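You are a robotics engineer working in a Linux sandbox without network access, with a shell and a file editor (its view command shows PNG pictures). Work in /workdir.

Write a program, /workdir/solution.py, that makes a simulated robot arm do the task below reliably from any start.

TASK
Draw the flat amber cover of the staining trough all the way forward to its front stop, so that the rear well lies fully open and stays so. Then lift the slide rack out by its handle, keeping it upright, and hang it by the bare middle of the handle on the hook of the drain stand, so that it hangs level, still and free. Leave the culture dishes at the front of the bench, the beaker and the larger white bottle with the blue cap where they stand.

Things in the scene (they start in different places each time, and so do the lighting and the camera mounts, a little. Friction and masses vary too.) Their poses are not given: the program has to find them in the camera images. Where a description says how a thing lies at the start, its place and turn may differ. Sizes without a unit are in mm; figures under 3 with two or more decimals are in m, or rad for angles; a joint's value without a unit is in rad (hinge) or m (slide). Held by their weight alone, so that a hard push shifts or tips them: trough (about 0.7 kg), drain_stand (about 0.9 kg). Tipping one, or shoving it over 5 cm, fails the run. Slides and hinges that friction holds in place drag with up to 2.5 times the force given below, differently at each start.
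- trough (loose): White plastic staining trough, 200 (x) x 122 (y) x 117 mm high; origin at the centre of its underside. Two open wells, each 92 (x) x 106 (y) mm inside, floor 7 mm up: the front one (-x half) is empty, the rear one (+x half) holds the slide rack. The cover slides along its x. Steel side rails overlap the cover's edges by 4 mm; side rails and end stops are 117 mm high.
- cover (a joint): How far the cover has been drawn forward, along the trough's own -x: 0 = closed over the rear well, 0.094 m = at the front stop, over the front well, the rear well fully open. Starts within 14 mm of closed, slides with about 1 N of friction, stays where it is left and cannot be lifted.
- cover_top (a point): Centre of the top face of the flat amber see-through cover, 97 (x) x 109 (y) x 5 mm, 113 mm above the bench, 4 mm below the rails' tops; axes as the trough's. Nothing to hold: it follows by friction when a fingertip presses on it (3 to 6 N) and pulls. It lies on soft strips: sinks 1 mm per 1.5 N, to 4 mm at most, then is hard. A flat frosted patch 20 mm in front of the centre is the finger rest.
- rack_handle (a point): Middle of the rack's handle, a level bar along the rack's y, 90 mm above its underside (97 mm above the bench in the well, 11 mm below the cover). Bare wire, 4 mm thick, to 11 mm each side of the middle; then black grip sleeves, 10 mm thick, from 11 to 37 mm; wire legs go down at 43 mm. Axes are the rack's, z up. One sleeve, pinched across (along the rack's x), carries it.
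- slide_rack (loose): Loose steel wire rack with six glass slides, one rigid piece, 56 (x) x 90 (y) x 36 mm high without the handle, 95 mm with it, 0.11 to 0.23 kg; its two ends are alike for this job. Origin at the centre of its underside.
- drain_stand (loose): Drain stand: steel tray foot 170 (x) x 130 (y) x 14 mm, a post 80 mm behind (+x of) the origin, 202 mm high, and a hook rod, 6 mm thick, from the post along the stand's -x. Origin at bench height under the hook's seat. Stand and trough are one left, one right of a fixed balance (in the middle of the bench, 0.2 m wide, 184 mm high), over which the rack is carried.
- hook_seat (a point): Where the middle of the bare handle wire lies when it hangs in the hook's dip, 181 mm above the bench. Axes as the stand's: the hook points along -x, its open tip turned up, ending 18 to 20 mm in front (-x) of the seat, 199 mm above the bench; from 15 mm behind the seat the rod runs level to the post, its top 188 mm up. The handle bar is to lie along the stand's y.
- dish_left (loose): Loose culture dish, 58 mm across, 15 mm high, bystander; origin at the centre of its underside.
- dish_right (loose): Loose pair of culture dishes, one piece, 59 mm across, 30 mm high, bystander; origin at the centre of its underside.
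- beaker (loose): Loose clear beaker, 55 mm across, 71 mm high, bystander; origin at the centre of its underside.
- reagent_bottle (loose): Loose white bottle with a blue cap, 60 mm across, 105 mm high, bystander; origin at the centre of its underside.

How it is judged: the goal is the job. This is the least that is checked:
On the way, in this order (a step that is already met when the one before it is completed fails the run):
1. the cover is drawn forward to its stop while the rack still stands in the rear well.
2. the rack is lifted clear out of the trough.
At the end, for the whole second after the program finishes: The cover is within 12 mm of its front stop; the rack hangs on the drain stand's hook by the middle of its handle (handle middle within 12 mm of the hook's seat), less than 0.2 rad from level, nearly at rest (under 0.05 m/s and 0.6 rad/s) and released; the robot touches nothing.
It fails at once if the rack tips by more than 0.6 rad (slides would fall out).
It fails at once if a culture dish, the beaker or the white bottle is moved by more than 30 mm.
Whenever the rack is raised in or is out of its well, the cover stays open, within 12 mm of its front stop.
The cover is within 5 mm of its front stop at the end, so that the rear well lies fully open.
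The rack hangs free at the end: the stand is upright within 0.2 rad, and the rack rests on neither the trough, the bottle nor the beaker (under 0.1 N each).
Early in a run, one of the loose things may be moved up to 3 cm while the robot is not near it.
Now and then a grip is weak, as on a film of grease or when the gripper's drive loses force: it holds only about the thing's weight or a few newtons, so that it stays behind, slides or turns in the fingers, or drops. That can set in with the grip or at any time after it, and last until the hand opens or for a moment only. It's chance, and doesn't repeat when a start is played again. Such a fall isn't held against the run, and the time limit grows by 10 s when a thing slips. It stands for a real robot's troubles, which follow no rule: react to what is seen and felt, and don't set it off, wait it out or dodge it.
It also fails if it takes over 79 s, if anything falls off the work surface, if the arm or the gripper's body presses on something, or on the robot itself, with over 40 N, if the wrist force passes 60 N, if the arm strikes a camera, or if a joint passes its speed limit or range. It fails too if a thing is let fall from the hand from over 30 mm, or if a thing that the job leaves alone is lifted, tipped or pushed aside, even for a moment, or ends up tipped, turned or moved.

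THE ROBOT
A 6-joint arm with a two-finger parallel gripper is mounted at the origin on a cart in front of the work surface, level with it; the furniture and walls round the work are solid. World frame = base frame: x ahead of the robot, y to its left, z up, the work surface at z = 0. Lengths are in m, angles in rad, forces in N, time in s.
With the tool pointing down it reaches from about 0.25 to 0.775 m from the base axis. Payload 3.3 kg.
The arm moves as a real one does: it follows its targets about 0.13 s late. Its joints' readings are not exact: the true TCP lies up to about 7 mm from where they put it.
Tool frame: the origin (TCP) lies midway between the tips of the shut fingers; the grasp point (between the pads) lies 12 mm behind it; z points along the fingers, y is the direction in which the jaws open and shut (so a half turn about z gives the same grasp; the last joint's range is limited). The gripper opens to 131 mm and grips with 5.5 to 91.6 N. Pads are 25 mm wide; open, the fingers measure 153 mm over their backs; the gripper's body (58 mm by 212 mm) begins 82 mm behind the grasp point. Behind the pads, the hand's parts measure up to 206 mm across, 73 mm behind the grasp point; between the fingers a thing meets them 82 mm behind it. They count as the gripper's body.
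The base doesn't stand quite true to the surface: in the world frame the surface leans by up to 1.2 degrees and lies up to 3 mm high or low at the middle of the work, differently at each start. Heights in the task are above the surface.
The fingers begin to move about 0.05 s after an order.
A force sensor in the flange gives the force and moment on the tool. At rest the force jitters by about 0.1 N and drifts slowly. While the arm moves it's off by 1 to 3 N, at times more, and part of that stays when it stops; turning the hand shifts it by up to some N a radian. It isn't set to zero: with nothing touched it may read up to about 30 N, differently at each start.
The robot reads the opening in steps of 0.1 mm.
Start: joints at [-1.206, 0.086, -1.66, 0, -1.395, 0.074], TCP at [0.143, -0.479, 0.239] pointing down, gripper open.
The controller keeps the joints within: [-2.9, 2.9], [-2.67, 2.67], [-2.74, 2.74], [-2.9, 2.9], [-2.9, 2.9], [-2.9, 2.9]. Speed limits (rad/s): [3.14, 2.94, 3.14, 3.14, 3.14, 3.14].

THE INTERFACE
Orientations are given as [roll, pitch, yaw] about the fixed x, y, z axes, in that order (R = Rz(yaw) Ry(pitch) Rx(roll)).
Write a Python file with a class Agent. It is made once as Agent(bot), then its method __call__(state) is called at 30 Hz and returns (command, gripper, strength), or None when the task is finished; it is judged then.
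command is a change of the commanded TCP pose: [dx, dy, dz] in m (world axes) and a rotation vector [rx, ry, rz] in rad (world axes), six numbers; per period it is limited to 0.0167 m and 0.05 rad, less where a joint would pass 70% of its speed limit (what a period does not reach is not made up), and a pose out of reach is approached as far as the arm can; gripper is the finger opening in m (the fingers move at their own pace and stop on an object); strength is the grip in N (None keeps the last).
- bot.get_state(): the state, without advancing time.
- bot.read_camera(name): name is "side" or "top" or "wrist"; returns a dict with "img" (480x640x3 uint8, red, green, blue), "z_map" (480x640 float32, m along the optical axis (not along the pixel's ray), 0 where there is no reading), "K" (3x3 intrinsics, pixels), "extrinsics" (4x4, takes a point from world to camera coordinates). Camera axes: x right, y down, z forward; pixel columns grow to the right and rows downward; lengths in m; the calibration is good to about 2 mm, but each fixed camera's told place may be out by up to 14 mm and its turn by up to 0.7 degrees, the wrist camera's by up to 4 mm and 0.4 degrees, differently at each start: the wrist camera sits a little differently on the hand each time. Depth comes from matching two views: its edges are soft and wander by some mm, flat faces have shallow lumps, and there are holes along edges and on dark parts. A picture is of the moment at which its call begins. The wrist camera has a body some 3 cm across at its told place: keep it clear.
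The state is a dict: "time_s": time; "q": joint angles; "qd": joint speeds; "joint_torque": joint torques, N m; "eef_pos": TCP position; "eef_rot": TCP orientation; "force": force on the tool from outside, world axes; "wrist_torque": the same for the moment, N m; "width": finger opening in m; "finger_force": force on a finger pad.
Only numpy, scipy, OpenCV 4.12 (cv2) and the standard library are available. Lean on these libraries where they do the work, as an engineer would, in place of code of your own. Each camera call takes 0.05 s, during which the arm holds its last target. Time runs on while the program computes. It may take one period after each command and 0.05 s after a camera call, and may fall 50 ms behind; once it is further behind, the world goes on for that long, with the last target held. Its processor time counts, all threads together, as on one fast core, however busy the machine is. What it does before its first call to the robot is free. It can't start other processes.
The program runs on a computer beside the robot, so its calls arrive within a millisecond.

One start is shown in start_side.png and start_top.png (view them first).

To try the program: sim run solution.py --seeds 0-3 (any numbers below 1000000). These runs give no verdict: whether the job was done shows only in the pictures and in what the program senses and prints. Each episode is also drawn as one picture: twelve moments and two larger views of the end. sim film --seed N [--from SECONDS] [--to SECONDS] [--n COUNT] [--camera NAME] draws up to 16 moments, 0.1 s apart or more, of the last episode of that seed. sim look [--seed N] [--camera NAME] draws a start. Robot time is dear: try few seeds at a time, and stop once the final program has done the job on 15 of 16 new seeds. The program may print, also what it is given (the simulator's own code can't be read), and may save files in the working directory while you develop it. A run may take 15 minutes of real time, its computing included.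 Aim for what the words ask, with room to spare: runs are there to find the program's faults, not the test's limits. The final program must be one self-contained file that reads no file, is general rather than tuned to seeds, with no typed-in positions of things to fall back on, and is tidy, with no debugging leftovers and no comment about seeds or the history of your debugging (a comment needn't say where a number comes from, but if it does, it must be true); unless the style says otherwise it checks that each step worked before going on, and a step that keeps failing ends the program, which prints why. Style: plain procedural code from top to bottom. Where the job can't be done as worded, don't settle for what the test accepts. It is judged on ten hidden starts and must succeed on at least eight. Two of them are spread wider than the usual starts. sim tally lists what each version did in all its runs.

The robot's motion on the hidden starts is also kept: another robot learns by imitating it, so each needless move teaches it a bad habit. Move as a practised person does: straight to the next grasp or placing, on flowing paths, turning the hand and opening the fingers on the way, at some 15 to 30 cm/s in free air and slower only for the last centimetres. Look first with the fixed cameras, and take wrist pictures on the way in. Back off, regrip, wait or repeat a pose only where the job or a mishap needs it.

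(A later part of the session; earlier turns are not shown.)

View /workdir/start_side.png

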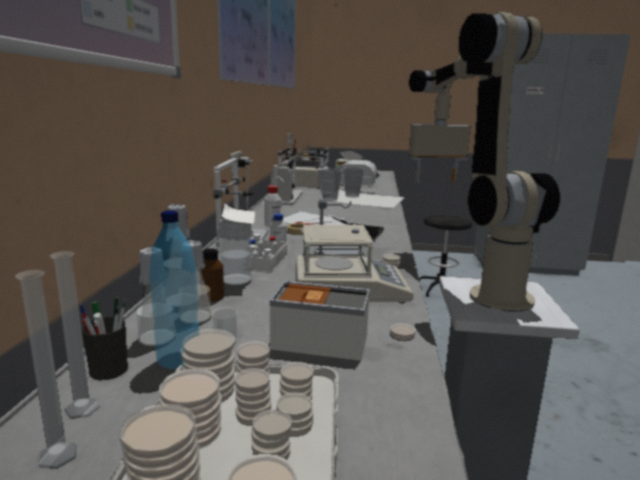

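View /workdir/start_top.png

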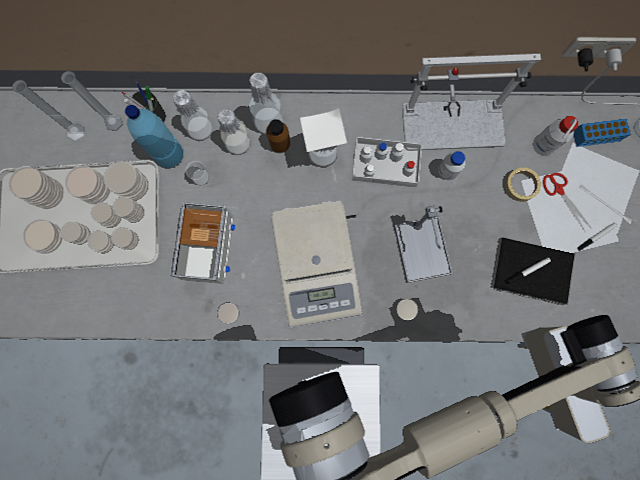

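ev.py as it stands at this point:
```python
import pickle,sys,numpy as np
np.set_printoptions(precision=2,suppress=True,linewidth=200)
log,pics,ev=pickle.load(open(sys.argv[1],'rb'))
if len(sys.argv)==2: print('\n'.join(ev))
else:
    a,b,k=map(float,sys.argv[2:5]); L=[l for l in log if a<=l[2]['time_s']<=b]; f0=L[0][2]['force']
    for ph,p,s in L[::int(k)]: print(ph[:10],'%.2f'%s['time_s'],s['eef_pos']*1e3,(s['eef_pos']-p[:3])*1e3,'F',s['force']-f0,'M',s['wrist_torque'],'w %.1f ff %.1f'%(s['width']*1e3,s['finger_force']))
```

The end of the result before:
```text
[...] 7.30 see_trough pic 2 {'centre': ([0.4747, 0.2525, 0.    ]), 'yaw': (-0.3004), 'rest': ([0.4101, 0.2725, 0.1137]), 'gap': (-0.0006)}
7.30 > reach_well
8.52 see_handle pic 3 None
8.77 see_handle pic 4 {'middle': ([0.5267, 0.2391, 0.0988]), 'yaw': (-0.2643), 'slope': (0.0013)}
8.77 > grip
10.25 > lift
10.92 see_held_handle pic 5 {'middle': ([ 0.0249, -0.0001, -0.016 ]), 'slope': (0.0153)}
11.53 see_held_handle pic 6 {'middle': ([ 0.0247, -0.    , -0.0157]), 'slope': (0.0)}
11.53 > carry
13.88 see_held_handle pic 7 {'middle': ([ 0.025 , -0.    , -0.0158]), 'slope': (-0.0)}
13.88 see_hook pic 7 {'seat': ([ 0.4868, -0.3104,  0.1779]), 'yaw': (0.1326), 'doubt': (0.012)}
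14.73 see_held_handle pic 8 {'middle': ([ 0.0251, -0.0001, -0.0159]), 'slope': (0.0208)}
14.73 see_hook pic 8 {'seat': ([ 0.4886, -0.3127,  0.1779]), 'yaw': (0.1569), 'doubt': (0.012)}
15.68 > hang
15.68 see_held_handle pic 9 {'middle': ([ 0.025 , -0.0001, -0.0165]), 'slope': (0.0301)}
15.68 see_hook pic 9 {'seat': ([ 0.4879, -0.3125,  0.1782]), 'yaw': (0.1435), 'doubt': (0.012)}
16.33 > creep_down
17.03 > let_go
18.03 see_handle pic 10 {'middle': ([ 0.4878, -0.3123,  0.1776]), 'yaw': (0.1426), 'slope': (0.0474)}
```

```bash
cd /workdir; python3 ev.py rec/*1294.pkl 2.8 9.6 3; echo; python3 ev.py rec/*1295.pkl 4.3 7.4 3;  echo; python3 ev.py rec/*1295.pkl 16.2 17.6 2; python3 ev.py rec/*1294.pkl 18.8 20.2 2
cat > pv.py <<'E'
import pickle,sys,numpy as np,cv2
log,pics,ev=pickle.load(open(sys.argv[1],'rb'))
I=[pics[int(i)][1]['img'][...,::-1] for i in sys.argv[2:]]
while len(I)%3: I.append(I[0]*0)
cv2.imwrite('a.png',np.vstack([np.hstack(I[k:k+3]) for k in range(0,len(I),3)]))
E
python3 pv.py rec/*1295.pkl 1 2 3 4 5 7 8 9 10
```

View /workdir/a.png

```text
draw_cover 2.80 [ 514.56 -312.46  132.45] [-0.41  4.06 12.78] F [0. 0. 0.] M [-0.01  0.    0.02] w 0.4 ff 0.0
creep_down 2.90 [ 514.41 -315.25  122.6 ] [-0.64  1.94  5.44] F [-0.33  0.44 -1.31] M [-0.01  0.01  0.01] w 0.4 ff 0.0
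creep_down 3.00 [ 514.61 -316.76  118.1 ] [-0.45  0.47  2.15] F [-0.43  0.02 -1.02] M [-0.01  0.01  0.02] w 0.4 ff 0.0
creep_down 3.10 [ 515.15 -317.39  117.11] [ 0.09 -0.16  2.35] F [-0.    0.41 -0.4 ] M [0.   0.01 0.01] w 0.4 ff 0.0
creep_down 3.20 [ 515.47 -317.56  116.48] [ 0.41 -0.33  2.93] F [ 0.58  0.56 -0.55] M [0.01 0.01 0.01] w 0.4 ff 0.0
creep_down 3.30 [ 515.41 -317.54  115.23] [ 0.35 -0.31  2.88] F [ 0.01  0.32 -0.49] M [0.01 0.01 0.01] w 0.4 ff 0.0
creep_down 3.40 [ 515.28 -317.46  113.73] [ 0.22 -0.23  2.58] F [ 0.19  0.19 -0.12] M [0.   0.01 0.02] w 0.4 ff 0.0
creep_down 3.50 [ 515.2  -317.42  112.32] [ 0.14 -0.19  2.37] F [ 0.14  0.57 -0.68] M [0.01 0.01 0.02] w 0.4 ff 0.0
creep_down 3.60 [ 515.18 -317.41  111.03] [ 0.12 -0.18  2.28] F [ 0.51  0.5  -1.1 ] M [0.01 0.01 0.02] w 0.4 ff 0.0
creep_down 3.70 [ 515.17 -317.4   109.8 ] [ 0.11 -0.17  2.25] F [ 0.29  0.22 -1.02] M [0.01 0.01 0.01] w 0.4 ff 0.0
creep_down 3.80 [ 515.16 -317.4   108.62] [ 0.1  -0.17  2.26] F [0.37 0.61 0.2 ] M [0.02 0.06 0.03] w 0.4 ff 0.5
draw_cover 3.90 [ 515.15 -317.4   107.58] [ 0.1  -0.17  0.47] F [-0.97  0.71  1.76] M [0.04 0.21 0.01] w 0.4 ff 1.2
draw_cover 4.00 [ 515.13 -317.39  107.28] [ 0.54 -0.04  0.44] F [-0.27  0.59  2.3 ] M [0.01 0.14 0.02] w 0.4 ff 1.4
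draw_cover 4.10 [ 515.08 -317.48  107.24] [2.4  0.4  0.58] F [1.34 2.2  2.35] M [ 0.37 -0.26  0.01] w 0.4 ff 1.5
draw_cover 4.20 [ 514.23 -317.81  106.18] [ 5.5   1.16 -0.51] F [2.69 1.22 4.27] M [ 0.26 -0.47  0.01] w 0.4 ff 2.3
draw_cover 4.30 [ 511.08 -318.63  104.83] [ 8.3   1.96 -2.36] F [ 3.44  1.58 10.24] M [ 0.23 -0.49  0.02] w 0.4 ff 5.7
draw_cover 4.40 [ 506.16 -319.94  105.19] [10.62  2.63 -2.69] F [2.91 1.44 5.95] M [ 0.2  -0.52  0.01] w 0.4 ff 3.0
draw_cover 4.50 [ 499.47 -321.72  105.59] [11.49  2.92 -2.68] F [3.42 1.07 5.42] M [ 0.1  -0.53  0.03] w 0.4 ff 2.8
draw_cover 4.60 [ 492.02 -323.73  106.11] [11.59  2.98 -2.5 ] F [3.82 0.4  5.  ] M [ 0.12 -0.53  0.02] w 0.4 ff 2.6
draw_cover 4.70 [ 484.39 -325.77  106.5 ] [11.52  3.01 -2.26] F [ 3.71 -0.1   3.1 ] M [ 0.12 -0.53  0.02] w 0.4 ff 2.4
draw_cover 4.80 [ 476.67 -327.83  107.12] [11.36  3.02 -1.82] F [3.28 0.67 3.64] M [ 0.08 -0.53  0.02] w 0.4 ff 2.0
draw_cover 4.90 [ 468.96 -329.91  107.97] [11.21  3.01 -0.97] F [2.87 0.77 2.32] M [ 0.09 -0.53  0.01] w 0.4 ff 1.5
draw_cover 5.00 [ 461.23 -331.93  108.55] [10.91  3.02 -0.3 ] F [1.81 0.17 2.28] M [ 0.13 -0.4   0.01] w 0.4 ff 1.2
draw_cover 5.10 [ 453.69 -334.01  108.78] [9.85 2.72 0.11] F [2.39 1.4  1.4 ] M [ 0.13 -0.38  0.03] w 0.4 ff 1.2
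draw_cover 5.20 [ 446.79 -335.97  108.9 ] [7.62 2.03 0.43] F [1.92 0.98 1.72] M [ 0.13 -0.36  0.01] w 0.4 ff 1.2
draw_cover 5.30 [ 441.31 -337.53  108.91] [4.69 1.17 0.8 ] F [1.75 0.37 1.62] M [ 0.13 -0.36 -0.  ] w 0.4 ff 1.1
draw_cover 5.40 [ 437.9  -338.58  108.75] [2.12 0.35 0.98] F [2.01 0.44 1.5 ] M [ 0.15 -0.41  0.02] w 0.4 ff 1.3
draw_cover 5.50 [ 436.41 -339.07  108.48] [ 0.69 -0.12  1.  ] F [2.34 0.76 2.25] M [ 0.22 -0.44  0.01] w 0.4 ff 1.5
draw_cover 5.60 [ 436.08 -339.16  108.17] [ 0.36 -0.21  0.88] F [2.37 1.28 2.59] M [ 0.23 -0.46  0.  ] w 0.4 ff 1.7
draw_cover 5.70 [ 436.08 -339.16  108.05] [ 0.37 -0.21  0.92] F [2.36 1.15 2.73] M [ 0.24 -0.43  0.01] w 0.4 ff 1.7
draw_cover 5.85 [ 436.07 -339.16  107.89] [1.23 0.03 0.88] F [2.43 1.08 3.11] M [ 0.22 -0.46 -0.  ] w 0.4 ff 1.9
draw_cover 5.95 [ 435.61 -339.27  107.55] [4.09 0.83 0.54] F [2.3  1.34 3.31] M [ 0.22 -0.5   0.01] w 0.4 ff 2.1
draw_cover 6.05 [ 433.39 -339.87  107.17] [ 7.84  1.88 -0.01] F [3.45 0.84 4.5 ] M [ 0.24 -0.55  0.  ] w 0.4 ff 2.4
draw_cover 6.15 [ 428.6  -341.15  107.25] [10.24  2.58 -0.14] F [3.39 1.59 3.74] M [ 0.24 -0.57  0.  ] w 0.4 ff 2.4
draw_cover 6.25 [ 421.84 -342.95  107.6 ] [10.07  2.59 -0.02] F [2.94 1.98 4.35] M [ 0.21 -0.54  0.01] w 0.4 ff 2.2
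draw_cover 6.35 [ 414.86 -344.84  107.92] [7.37 1.88 0.5 ] F [2.45 1.57 0.86] M [ 0.28 -0.56  0.03] w 0.4 ff 3.5
draw_cover 6.45 [ 409.19 -346.28  107.98] [3.25 0.87 0.73] F [2.59 0.89 2.43] M [ 0.18 -0.43  0.02] w 0.4 ff 3.5
draw_cover 6.55 [ 406.6  -347.23  108.01] [ 0.77 -0.06  0.85] F [2.81 1.58 3.99] M [ 0.23 -0.49  0.03] w 0.4 ff 3.7
draw_cover 6.65 [ 406.13 -347.52  107.98] [ 0.3  -0.34  0.67] F [3.26 1.97 5.24] M [ 0.38 -0.52  0.03] w 0.4 ff 3.9
draw_cover 6.75 [ 406.13 -347.52  107.98] [ 0.3  -0.34  0.48] F [3.39 2.16 5.25] M [ 0.38 -0.53  0.03] w 0.4 ff 3.9
draw_cover 6.90 [ 406.13 -347.52  107.98] [ 0.3  -0.34 -2.38] F [3.27 2.09 5.21] M [ 0.39 -0.53  0.03] w 0.4 ff 3.9
draw_cover 7.00 [ 406.17 -347.58  108.51] [ 0.34 -0.41 -8.91] F [0.49 1.56 1.51] M [0.32 0.1  0.04] w 0.4 ff 2.3
draw_cover 7.10 [ 404.63 -346.42  111.51] [ -1.2    0.75 -10.53] F [ 1.17  0.98 -2.47] M [ 0.07 -0.27  0.01] w 0.4 ff 0.6
draw_cover 7.20 [ 404.15 -346.17  117.76] [-1.69  1.   -4.69] F [-0.65  0.67 -1.26] M [0.03 0.02 0.01] w 0.4 ff 0.0
draw_cover 7.30 [ 405.56 -347.3   121.95] [-1.09 -0.34 -0.31] F [ 0.1  -0.41 -0.9 ] M [ 0.   -0.01  0.02] w 0.4 ff 0.0
draw_cover 7.40 [ 405.87 -347.53  122.8 ] [-3.89 -1.42  1.27] F [-0.03  0.1  -1.2 ] M [0.02 0.02 0.02] w 0.4 ff 0.0
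draw_cover 7.50 [ 407.18 -348.26  123.95] [-8.29 -3.68  3.76] F [-0.77 -0.03 -0.16] M [-0.    0.06  0.01] w 0.4 ff 0.0
draw_cover 7.60 [ 411.59 -347.71  123.83] [-10.92  -5.04   5.3 ] F [-0.52  0.04 -0.66] M [-0.01  0.04 -0.  ] w 0.4 ff 0.0
draw_cover 7.70 [ 418.13 -345.29  121.46] [-10.74  -4.33   4.42] F [-0.28 -0.48 -0.31] M [0.01 0.02 0.02] w 0.4 ff 0.0
draw_cover 7.80 [ 424.87 -342.55  118.72] [-8.03 -2.67  2.62] F [-0.44 -0.09  0.41] M [ 0.02 -0.01  0.02] w 0.4 ff 0.0
creep_down 7.90 [ 430.09 -340.5   116.85] [-4.26 -1.02  1.43] F [ 0.22  0.16 -0.71] M [ 0.02 -0.03  0.01] w 0.4 ff 0.0
creep_down 8.00 [ 432.77 -339.42  115.98] [-1.68  0.04  1.77] F [ 0.39  0.26 -0.18] M [ 0.01 -0.04  0.02] w 0.4 ff 0.0
creep_down 8.10 [ 433.69 -339.27  115.3 ] [-0.77  0.18  2.29] F [-0.15  0.25 -0.21] M [ 0.01 -0.01  0.01] w 0.4 ff 0.0
creep_down 8.20 [ 434.58 -339.86  114.8 ] [ 0.13 -0.4   2.98] F [ 0.27  0.77 -0.75] M [0.01 0.   0.02] w 0.4 ff 0.0
creep_down 8.30 [ 435.27 -340.33  114.14] [ 0.82 -0.88  3.53] F [-0.31  0.56 -0.1 ] M [-0.    0.01  0.01] w 0.4 ff 0.0
creep_down 8.40 [ 435.9  -340.75  113.36] [ 1.45 -1.3   3.95] F [ 0.27  0.26 -0.19] M [0.01 0.01 0.01] w 0.4 ff 0.0
creep_down 8.50 [ 435.85 -340.72  111.97] [ 1.4  -1.27  3.76] F [ 0.36  0.27 -0.4 ] M [-0.01 -0.01  0.01] w 0.4 ff 0.0
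creep_down 8.60 [ 435.28 -340.33  110.09] [ 0.83 -0.88  3.08] F [0.64 0.3  0.22] M [-0.11 -0.16  0.01] w 0.4 ff 0.6
draw_cover 8.70 [ 435.26 -340.33  108.83] [ 0.82 -0.87  0.43] F [ 1.03 -0.59  2.19] M [-0.17 -0.18  0.01] w 0.4 ff 1.5
draw_cover 8.80 [ 435.22 -340.31  108.59] [ 1.64 -0.61  0.42] F [ 1.53 -0.72  2.54] M [-0.21 -0.31  0.01] w 0.4 ff 1.6
draw_cover 8.90 [ 435.08 -340.2   108.44] [4.45 0.33 0.38] F [ 2.14 -0.76  3.04] M [-0.18 -0.43  0.01] w 0.4 ff 1.7
draw_cover 9.00 [ 433.47 -339.21  107.05] [ 7.18  2.53 -1.08] F [ 3.33 -0.45  4.37] M [-0.11 -0.58  0.  ] w 0.4 ff 2.8
draw_cover 9.10 [ 429.85 -339.36  106.55] [ 7.15  3.38 -2.03] F [ 3.44 -1.19  6.65] M [-0.2  -0.59 -0.  ] w 0.4 ff 3.8
draw_cover 9.20 [ 425.92 -340.33  106.96] [ 4.72  2.84 -1.86] F [ 3.6  -0.63  5.47] M [-0.23 -0.56  0.01] w 0.4 ff 2.8
draw_cover 9.30 [ 423.3  -340.97  107.34] [ 2.21  2.23 -1.59] F [4.   1.5  4.71] M [ 0.15 -0.63  0.  ] w 0.4 ff 2.6
draw_cover 9.40 [ 422.42 -341.11  107.44] [ 1.33  2.08 -1.52] F [3.06 0.97 4.04] M [ 0.11 -0.56 -0.  ] w 0.4 ff 2.6
reach_well 9.50 [ 422.34 -341.13  107.43] [ 1.25  2.06 -1.57] F [3.34 1.1  4.18] M [ 0.14 -0.57  0.  ] w 0.4 ff 2.6

draw_cover 4.30 [494.88 248.17 141.21] [ 1.66  1.03 14.53] F [0. 0. 0.] M [ 0.15 -0.19  0.07] w 0.4 ff 0.0
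draw_cover 4.40 [493.1  247.13 130.68] [0.41 0.33 7.51] F [-1.29  0.74 -0.56] M [ 0.14 -0.18  0.07] w 0.4 ff 0.0
creep_down 4.50 [492.36 246.7  125.02] [-0.25 -0.05  3.05] F [-0.25  0.39 -0.5 ] M [ 0.14 -0.18  0.07] w 0.4 ff 0.0
creep_down 4.60 [492.55 246.8  123.2 ] [-0.06  0.06  2.43] F [-0.18  0.61  0.18] M [ 0.14 -0.19  0.07] w 0.4 ff 0.0
creep_down 4.70 [492.92 247.02 122.35] [0.31 0.28 2.78] F [-0.66  0.32  0.51] M [ 0.14 -0.19  0.07] w 0.4 ff 0.0
creep_down 4.80 [492.88 247.   121.1 ] [0.28 0.26 2.73] F [-0.59  0.35 -0.03] M [ 0.15 -0.19  0.07] w 0.4 ff 0.0
creep_down 4.90 [492.71 246.89 119.66] [0.1  0.15 2.49] F [-0.25  0.32  0.2 ] M [ 0.13 -0.18  0.07] w 0.4 ff 0.0
creep_down 5.00 [492.61 246.84 118.3 ] [0.   0.1  2.33] F [-0.35  0.31  0.12] M [ 0.14 -0.18  0.07] w 0.4 ff 0.0
creep_down 5.10 [492.57 246.82 117.04] [-0.04  0.07  2.27] F [-0.81  0.46 -0.18] M [ 0.14 -0.19  0.06] w 0.4 ff 0.0
creep_down 5.20 [492.55 246.81 115.81] [-0.06  0.06  2.24] F [-0.67 -0.07 -0.03] M [ 0.13 -0.19  0.07] w 0.4 ff 0.0
creep_down 5.30 [492.54 246.8  114.6 ] [-0.07  0.05  2.23] F [-0.22  0.29  0.4 ] M [ 0.15 -0.17  0.08] w 0.4 ff 0.2
draw_cover 5.40 [492.54 246.8  113.5 ] [-0.06  0.06  0.7 ] F [-1.24  0.87  1.62] M [ 0.15 -0.05  0.06] w 0.4 ff 0.9
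draw_cover 5.50 [492.53 246.8  112.85] [ 0.12 -0.    0.38] F [-0.99  0.65  2.67] M [ 0.2  -0.08  0.07] w 0.4 ff 1.3
draw_cover 5.60 [492.53 246.8  112.85] [ 1.45 -0.4   0.65] F [-1.    0.48  2.9 ] M [ 0.2  -0.07  0.08] w 0.4 ff 1.3
draw_cover 5.70 [492.46 246.75 112.29] [ 4.61 -1.43  0.2 ] F [1.94 1.86 4.09] M [ 0.49 -0.71  0.07] w 0.4 ff 1.8
draw_cover 5.80 [490.52 246.83 110.77] [ 7.97 -2.94 -1.5 ] F [3.38 1.66 5.64] M [ 0.45 -0.85  0.07] w 0.4 ff 2.9
draw_cover 5.90 [485.98 247.96 110.54] [10.33 -3.88 -2.05] F [3.18 0.37 6.46] M [ 0.38 -0.84  0.06] w 0.4 ff 3.0
draw_cover 6.00 [479.89 249.78 110.95] [11.74 -4.31 -1.98] F [3.9  1.9  6.01] M [ 0.36 -0.84  0.07] w 0.4 ff 2.7
draw_cover 6.10 [472.69 251.92 111.33] [12.05 -4.43 -1.78] F [3.24 2.03 5.09] M [ 0.37 -0.83  0.07] w 0.4 ff 2.5
draw_cover 6.20 [465.06 254.2  111.68] [11.95 -4.42 -1.54] F [2.93 1.1  4.77] M [ 0.36 -0.86  0.07] w 0.4 ff 2.3
draw_cover 6.30 [457.11 256.59 112.25] [11.52 -4.29 -0.94] F [1.86 0.01 3.77] M [ 0.25 -0.79  0.07] w 0.4 ff 1.9
draw_cover 6.40 [449.22 258.97 112.75] [11.16 -4.17 -0.29] F [ 2.24 -0.04  2.52] M [ 0.06 -0.75  0.07] w 0.4 ff 1.6
draw_cover 6.50 [441.49 261.31 112.96] [10.95 -4.1   0.16] F [ 1.11 -1.06  2.51] M [-0.12 -0.69  0.07] w 0.4 ff 1.5
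draw_cover 6.60 [433.98 263.58 112.95] [10.85 -4.05  0.38] F [ 1.7  -1.75  2.68] M [-0.23 -0.67  0.07] w 0.4 ff 1.5
draw_cover 6.70 [426.57 265.89 112.87] [ 9.89 -3.68  0.47] F [ 3.25 -1.08  3.59] M [-0.18 -0.65  0.08] w 0.4 ff 1.6
draw_cover 6.80 [419.79 268.17 112.86] [ 7.75 -2.8   0.67] F [ 1.32 -1.29  2.95] M [-0.18 -0.61  0.07] w 0.4 ff 1.6
draw_cover 6.90 [414.3  269.9  112.81] [ 4.81 -1.83  0.71] F [ 1.16 -1.12  4.54] M [-0.21 -0.6   0.08] w 0.4 ff 1.7
draw_cover 7.00 [410.78 270.99 112.7 ] [ 2.13 -1.    0.73] F [ 1.31 -1.04  3.56] M [-0.24 -0.56  0.08] w 0.4 ff 1.8
draw_cover 7.10 [409.39 271.65 112.62] [ 0.79 -0.35  0.82] F [ 1.96 -0.46  3.78] M [-0.13 -0.68  0.07] w 0.4 ff 1.8
draw_cover 7.20 [409.11 271.83 112.49] [ 0.52 -0.17  0.8 ] F [ 2.3  -0.5   3.77] M [-0.11 -0.74  0.08] w 0.4 ff 1.9
reach_well 7.30 [409.1  271.83 112.41] [ 0.51 -0.17  0.77] F [ 2.62 -0.54  3.89] M [-0.1  -0.78  0.08] w 0.4 ff 2.0

hang 16.20 [ 485.3  -288.49  181.59] [ 0.99 -0.65 12.32] F [0. 0. 0.] M [ 0.25 -0.04  0.07] w 9.1 ff 40.0
hang 16.27 [ 484.49 -288.08  175.65] [ 0.21 -0.24  8.78] F [0.22 0.01 0.21] M [ 0.26 -0.02  0.06] w 9.1 ff 40.0
creep_down 16.33 [ 483.98 -287.82  170.86] [-0.29  0.02  5.04] F [0.08 0.65 0.16] M [ 0.26 -0.02  0.06] w 9.1 ff 40.0
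creep_down 16.40 [ 483.83 -287.74  167.82] [-0.45  0.1   2.81] F [-0.88  0.19  0.24] M [ 0.26 -0.03  0.07] w 9.1 ff 40.0
creep_down 16.47 [ 483.97 -287.81  166.37] [-0.3   0.03  2.15] F [-0.2   0.7   0.46] M [ 0.26 -0.04  0.07] w 9.1 ff 40.0
creep_down 16.53 [ 484.27 -287.97  165.73] [ 0.   -0.13  2.31] F [-0.01  0.91  0.74] M [ 0.25 -0.04  0.07] w 9.1 ff 40.0
creep_down 16.60 [ 484.49 -288.08  165.18] [ 0.22 -0.24  2.57] F [0.08 0.65 0.78] M [ 0.26 -0.04  0.06] w 9.1 ff 40.0
creep_down 16.67 [ 484.54 -288.11  164.46] [ 0.27 -0.27  2.65] F [-0.01  1.05  0.86] M [ 0.27 -0.03  0.07] w 9.1 ff 40.0
creep_down 16.73 [ 484.49 -288.08  163.59] [ 0.22 -0.24  2.57] F [0.01 1.29 0.73] M [ 0.26 -0.03  0.06] w 9.1 ff 40.0
creep_down 16.80 [ 484.43 -288.05  162.66] [ 0.16 -0.21  2.44] F [0.24 0.92 0.58] M [ 0.26 -0.04  0.06] w 9.1 ff 40.0
creep_down 16.87 [ 484.4  -288.04  161.78] [ 0.13 -0.2   2.37] F [0.22 0.83 2.22] M [ 0.25 -0.04  0.07] w 9.1 ff 40.0
hang 16.93 [ 484.48 -288.09  161.25] [ 0.21 -0.25 -0.51] F [-0.4   1.08  6.14] M [0.26 0.11 0.04] w 9.1 ff 40.0
hang 17.00 [ 484.5 -288.1  161.2] [ 0.23 -0.25 -0.56] F [-0.61  1.07  6.23] M [0.24 0.08 0.05] w 9.1 ff 40.0
let_go 17.07 [ 484.5 -288.1  161.2] [ 0.23 -0.25 -0.55] F [-0.66  1.06  6.13] M [0.25 0.09 0.04] w 9.1 ff 40.0
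let_go 17.13 [ 484.5  -288.09  161.17] [ 0.23 -0.25 -0.59] F [0.21 0.52 2.76] M [ 0.2  -0.06  0.07] w 14.2 ff 0.0
let_go 17.20 [ 484.5  -288.09  161.17] [ 0.23 -0.25 -0.59] F [0.28 0.32 2.65] M [ 0.2  -0.07  0.08] w 25.1 ff 0.0
let_go 17.27 [ 484.49 -288.09  161.16] [ 0.22 -0.25 -0.59] F [0.11 0.58 2.16] M [ 0.19 -0.05  0.06] w 28.8 ff 0.0
let_go 17.33 [ 484.49 -288.09  161.17] [ 0.22 -0.25 -0.62] F [0.1  0.53 2.31] M [ 0.2  -0.04  0.06] w 29.6 ff 0.0
let_go 17.40 [ 484.49 -288.09  161.16] [ 0.22 -0.25 -1.54] F [-0.07  0.43  2.5 ] M [ 0.21 -0.05  0.06] w 29.9 ff 0.0
let_go 17.47 [ 484.49 -288.08  161.16] [ 0.22 -0.24 -4.69] F [0.47 0.16 2.28] M [ 0.18 -0.08  0.06] w 29.9 ff 0.0
let_go 17.53 [ 483.68 -287.67  161.19] [ -0.59   0.17 -10.6 ] F [0.34 0.84 0.76] M [ 0.19 -0.05  0.07] w 29.9 ff 0.0
let_go 17.60 [ 482.56 -287.1   162.43] [ -1.71   0.74 -17.53] F [-0.23  1.01 -0.24] M [ 0.21 -0.03  0.06] w 29.9 ff 0.0
hang 18.82 [542.24 346.96 182.82] [ 0.66  0.26 12.53] F [0. 0. 0.] M [0.02 0.01 0.02] w 9.1 ff 40.0
hang 18.88 [541.62 346.51 176.78] [ 0.03 -0.21  8.9 ] F [-0.04  0.09  0.35] M [0.02 0.02 0.02] w 9.1 ff 40.0
creep_down 18.95 [541.23 346.24 171.89] [-0.36 -0.5   5.06] F [ 0.47  0.37 -1.15] M [0.02 0.03 0.02] w 9.1 ff 40.0
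creep_down 19.02 [541.14 346.16 168.81] [-0.46 -0.57  2.77] F [-0.07  0.34 -0.72] M [0.01 0.02 0.02] w 9.1 ff 40.0
creep_down 19.08 [541.28 346.27 167.35] [-0.32 -0.46  2.12] F [ 0.21  0.09 -0.63] M [0.01 0.02 0.02] w 9.1 ff 40.0
creep_down 19.15 [541.56 346.47 166.74] [-0.04 -0.26  2.31] F [ 0.04 -0.06 -0.67] M [0.01 0.01 0.02] w 9.1 ff 40.0
creep_down 19.22 [541.75 346.61 166.23] [ 0.16 -0.12  2.6 ] F [0.19 0.21 0.08] M [0.02 0.01 0.02] w 9.1 ff 40.0
creep_down 19.28 [541.8  346.64 165.53] [ 0.2  -0.09  2.69] F [ 0.45  0.38 -0.34] M [0.02 0.01 0.03] w 9.1 ff 40.0
creep_down 19.35 [541.76 346.61 164.65] [ 0.16 -0.12  2.61] F [ 0.23  0.54 -0.4 ] M [0.02 0.02 0.02] w 9.1 ff 40.0
creep_down 19.42 [541.7  346.57 163.71] [ 0.11 -0.16  2.48] F [ 0.4   0.35 -0.28] M [0.02 0.02 0.02] w 9.1 ff 40.0
creep_down 19.48 [541.67 346.55 162.79] [ 0.07 -0.19  2.36] F [ 0.08 -0.12 -0.39] M [0.02 0.01 0.02] w 9.1 ff 40.0
creep_down 19.55 [541.69 346.56 162.03] [ 0.1  -0.17  2.4 ] F [-0.15  0.37  2.84] M [-0.05  0.08  0.01] w 9.1 ff 40.0
hang 19.62 [541.8  346.6  161.67] [ 0.2  -0.13 -0.44] F [-1.07  0.4   5.9 ] M [-0.13  0.21 -0.  ] w 9.1 ff 40.0
hang 19.68 [541.87 346.59 161.65] [ 0.27 -0.15 -0.46] F [-0.79  0.65  5.7 ] M [-0.06  0.14  0.  ] w 9.1 ff 40.0
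let_go 19.75 [541.87 346.58 161.65] [ 0.27 -0.15 -0.46] F [-0.63  0.62  5.81] M [-0.07  0.14  0.  ] w 9.1 ff 40.0
let_go 19.82 [541.85 346.57 161.6 ] [ 0.25 -0.16 -0.52] F [0.12 0.21 1.33] M [-0.03  0.02  0.02] w 14.2 ff 0.0
let_go 19.88 [541.86 346.58 161.61] [ 0.26 -0.16 -0.5 ] F [0.28 0.36 1.89] M [-0.02  0.01  0.02] w 25.1 ff 0.0
let_go 19.95 [541.85 346.57 161.6 ] [ 0.25 -0.16 -0.51] F [0.06 0.36 1.47] M [-0.02  0.    0.02] w 28.8 ff 0.0
let_go 20.02 [541.85 346.57 161.6 ] [ 0.25 -0.16 -0.54] F [0.07 0.31 1.37] M [-0.03  0.01  0.02] w 29.6 ff 0.0
let_go 20.08 [541.85 346.57 161.6 ] [ 0.25 -0.16 -1.46] F [0.03 0.29 1.44] M [-0.03  0.    0.01] w 29.9 ff 0.0
let_go 20.15 [541.85 346.57 161.6 ] [ 0.25 -0.16 -4.61] F [0.05 0.26 1.31] M [-0.01 -0.    0.02] w 29.9 ff 0.0
```

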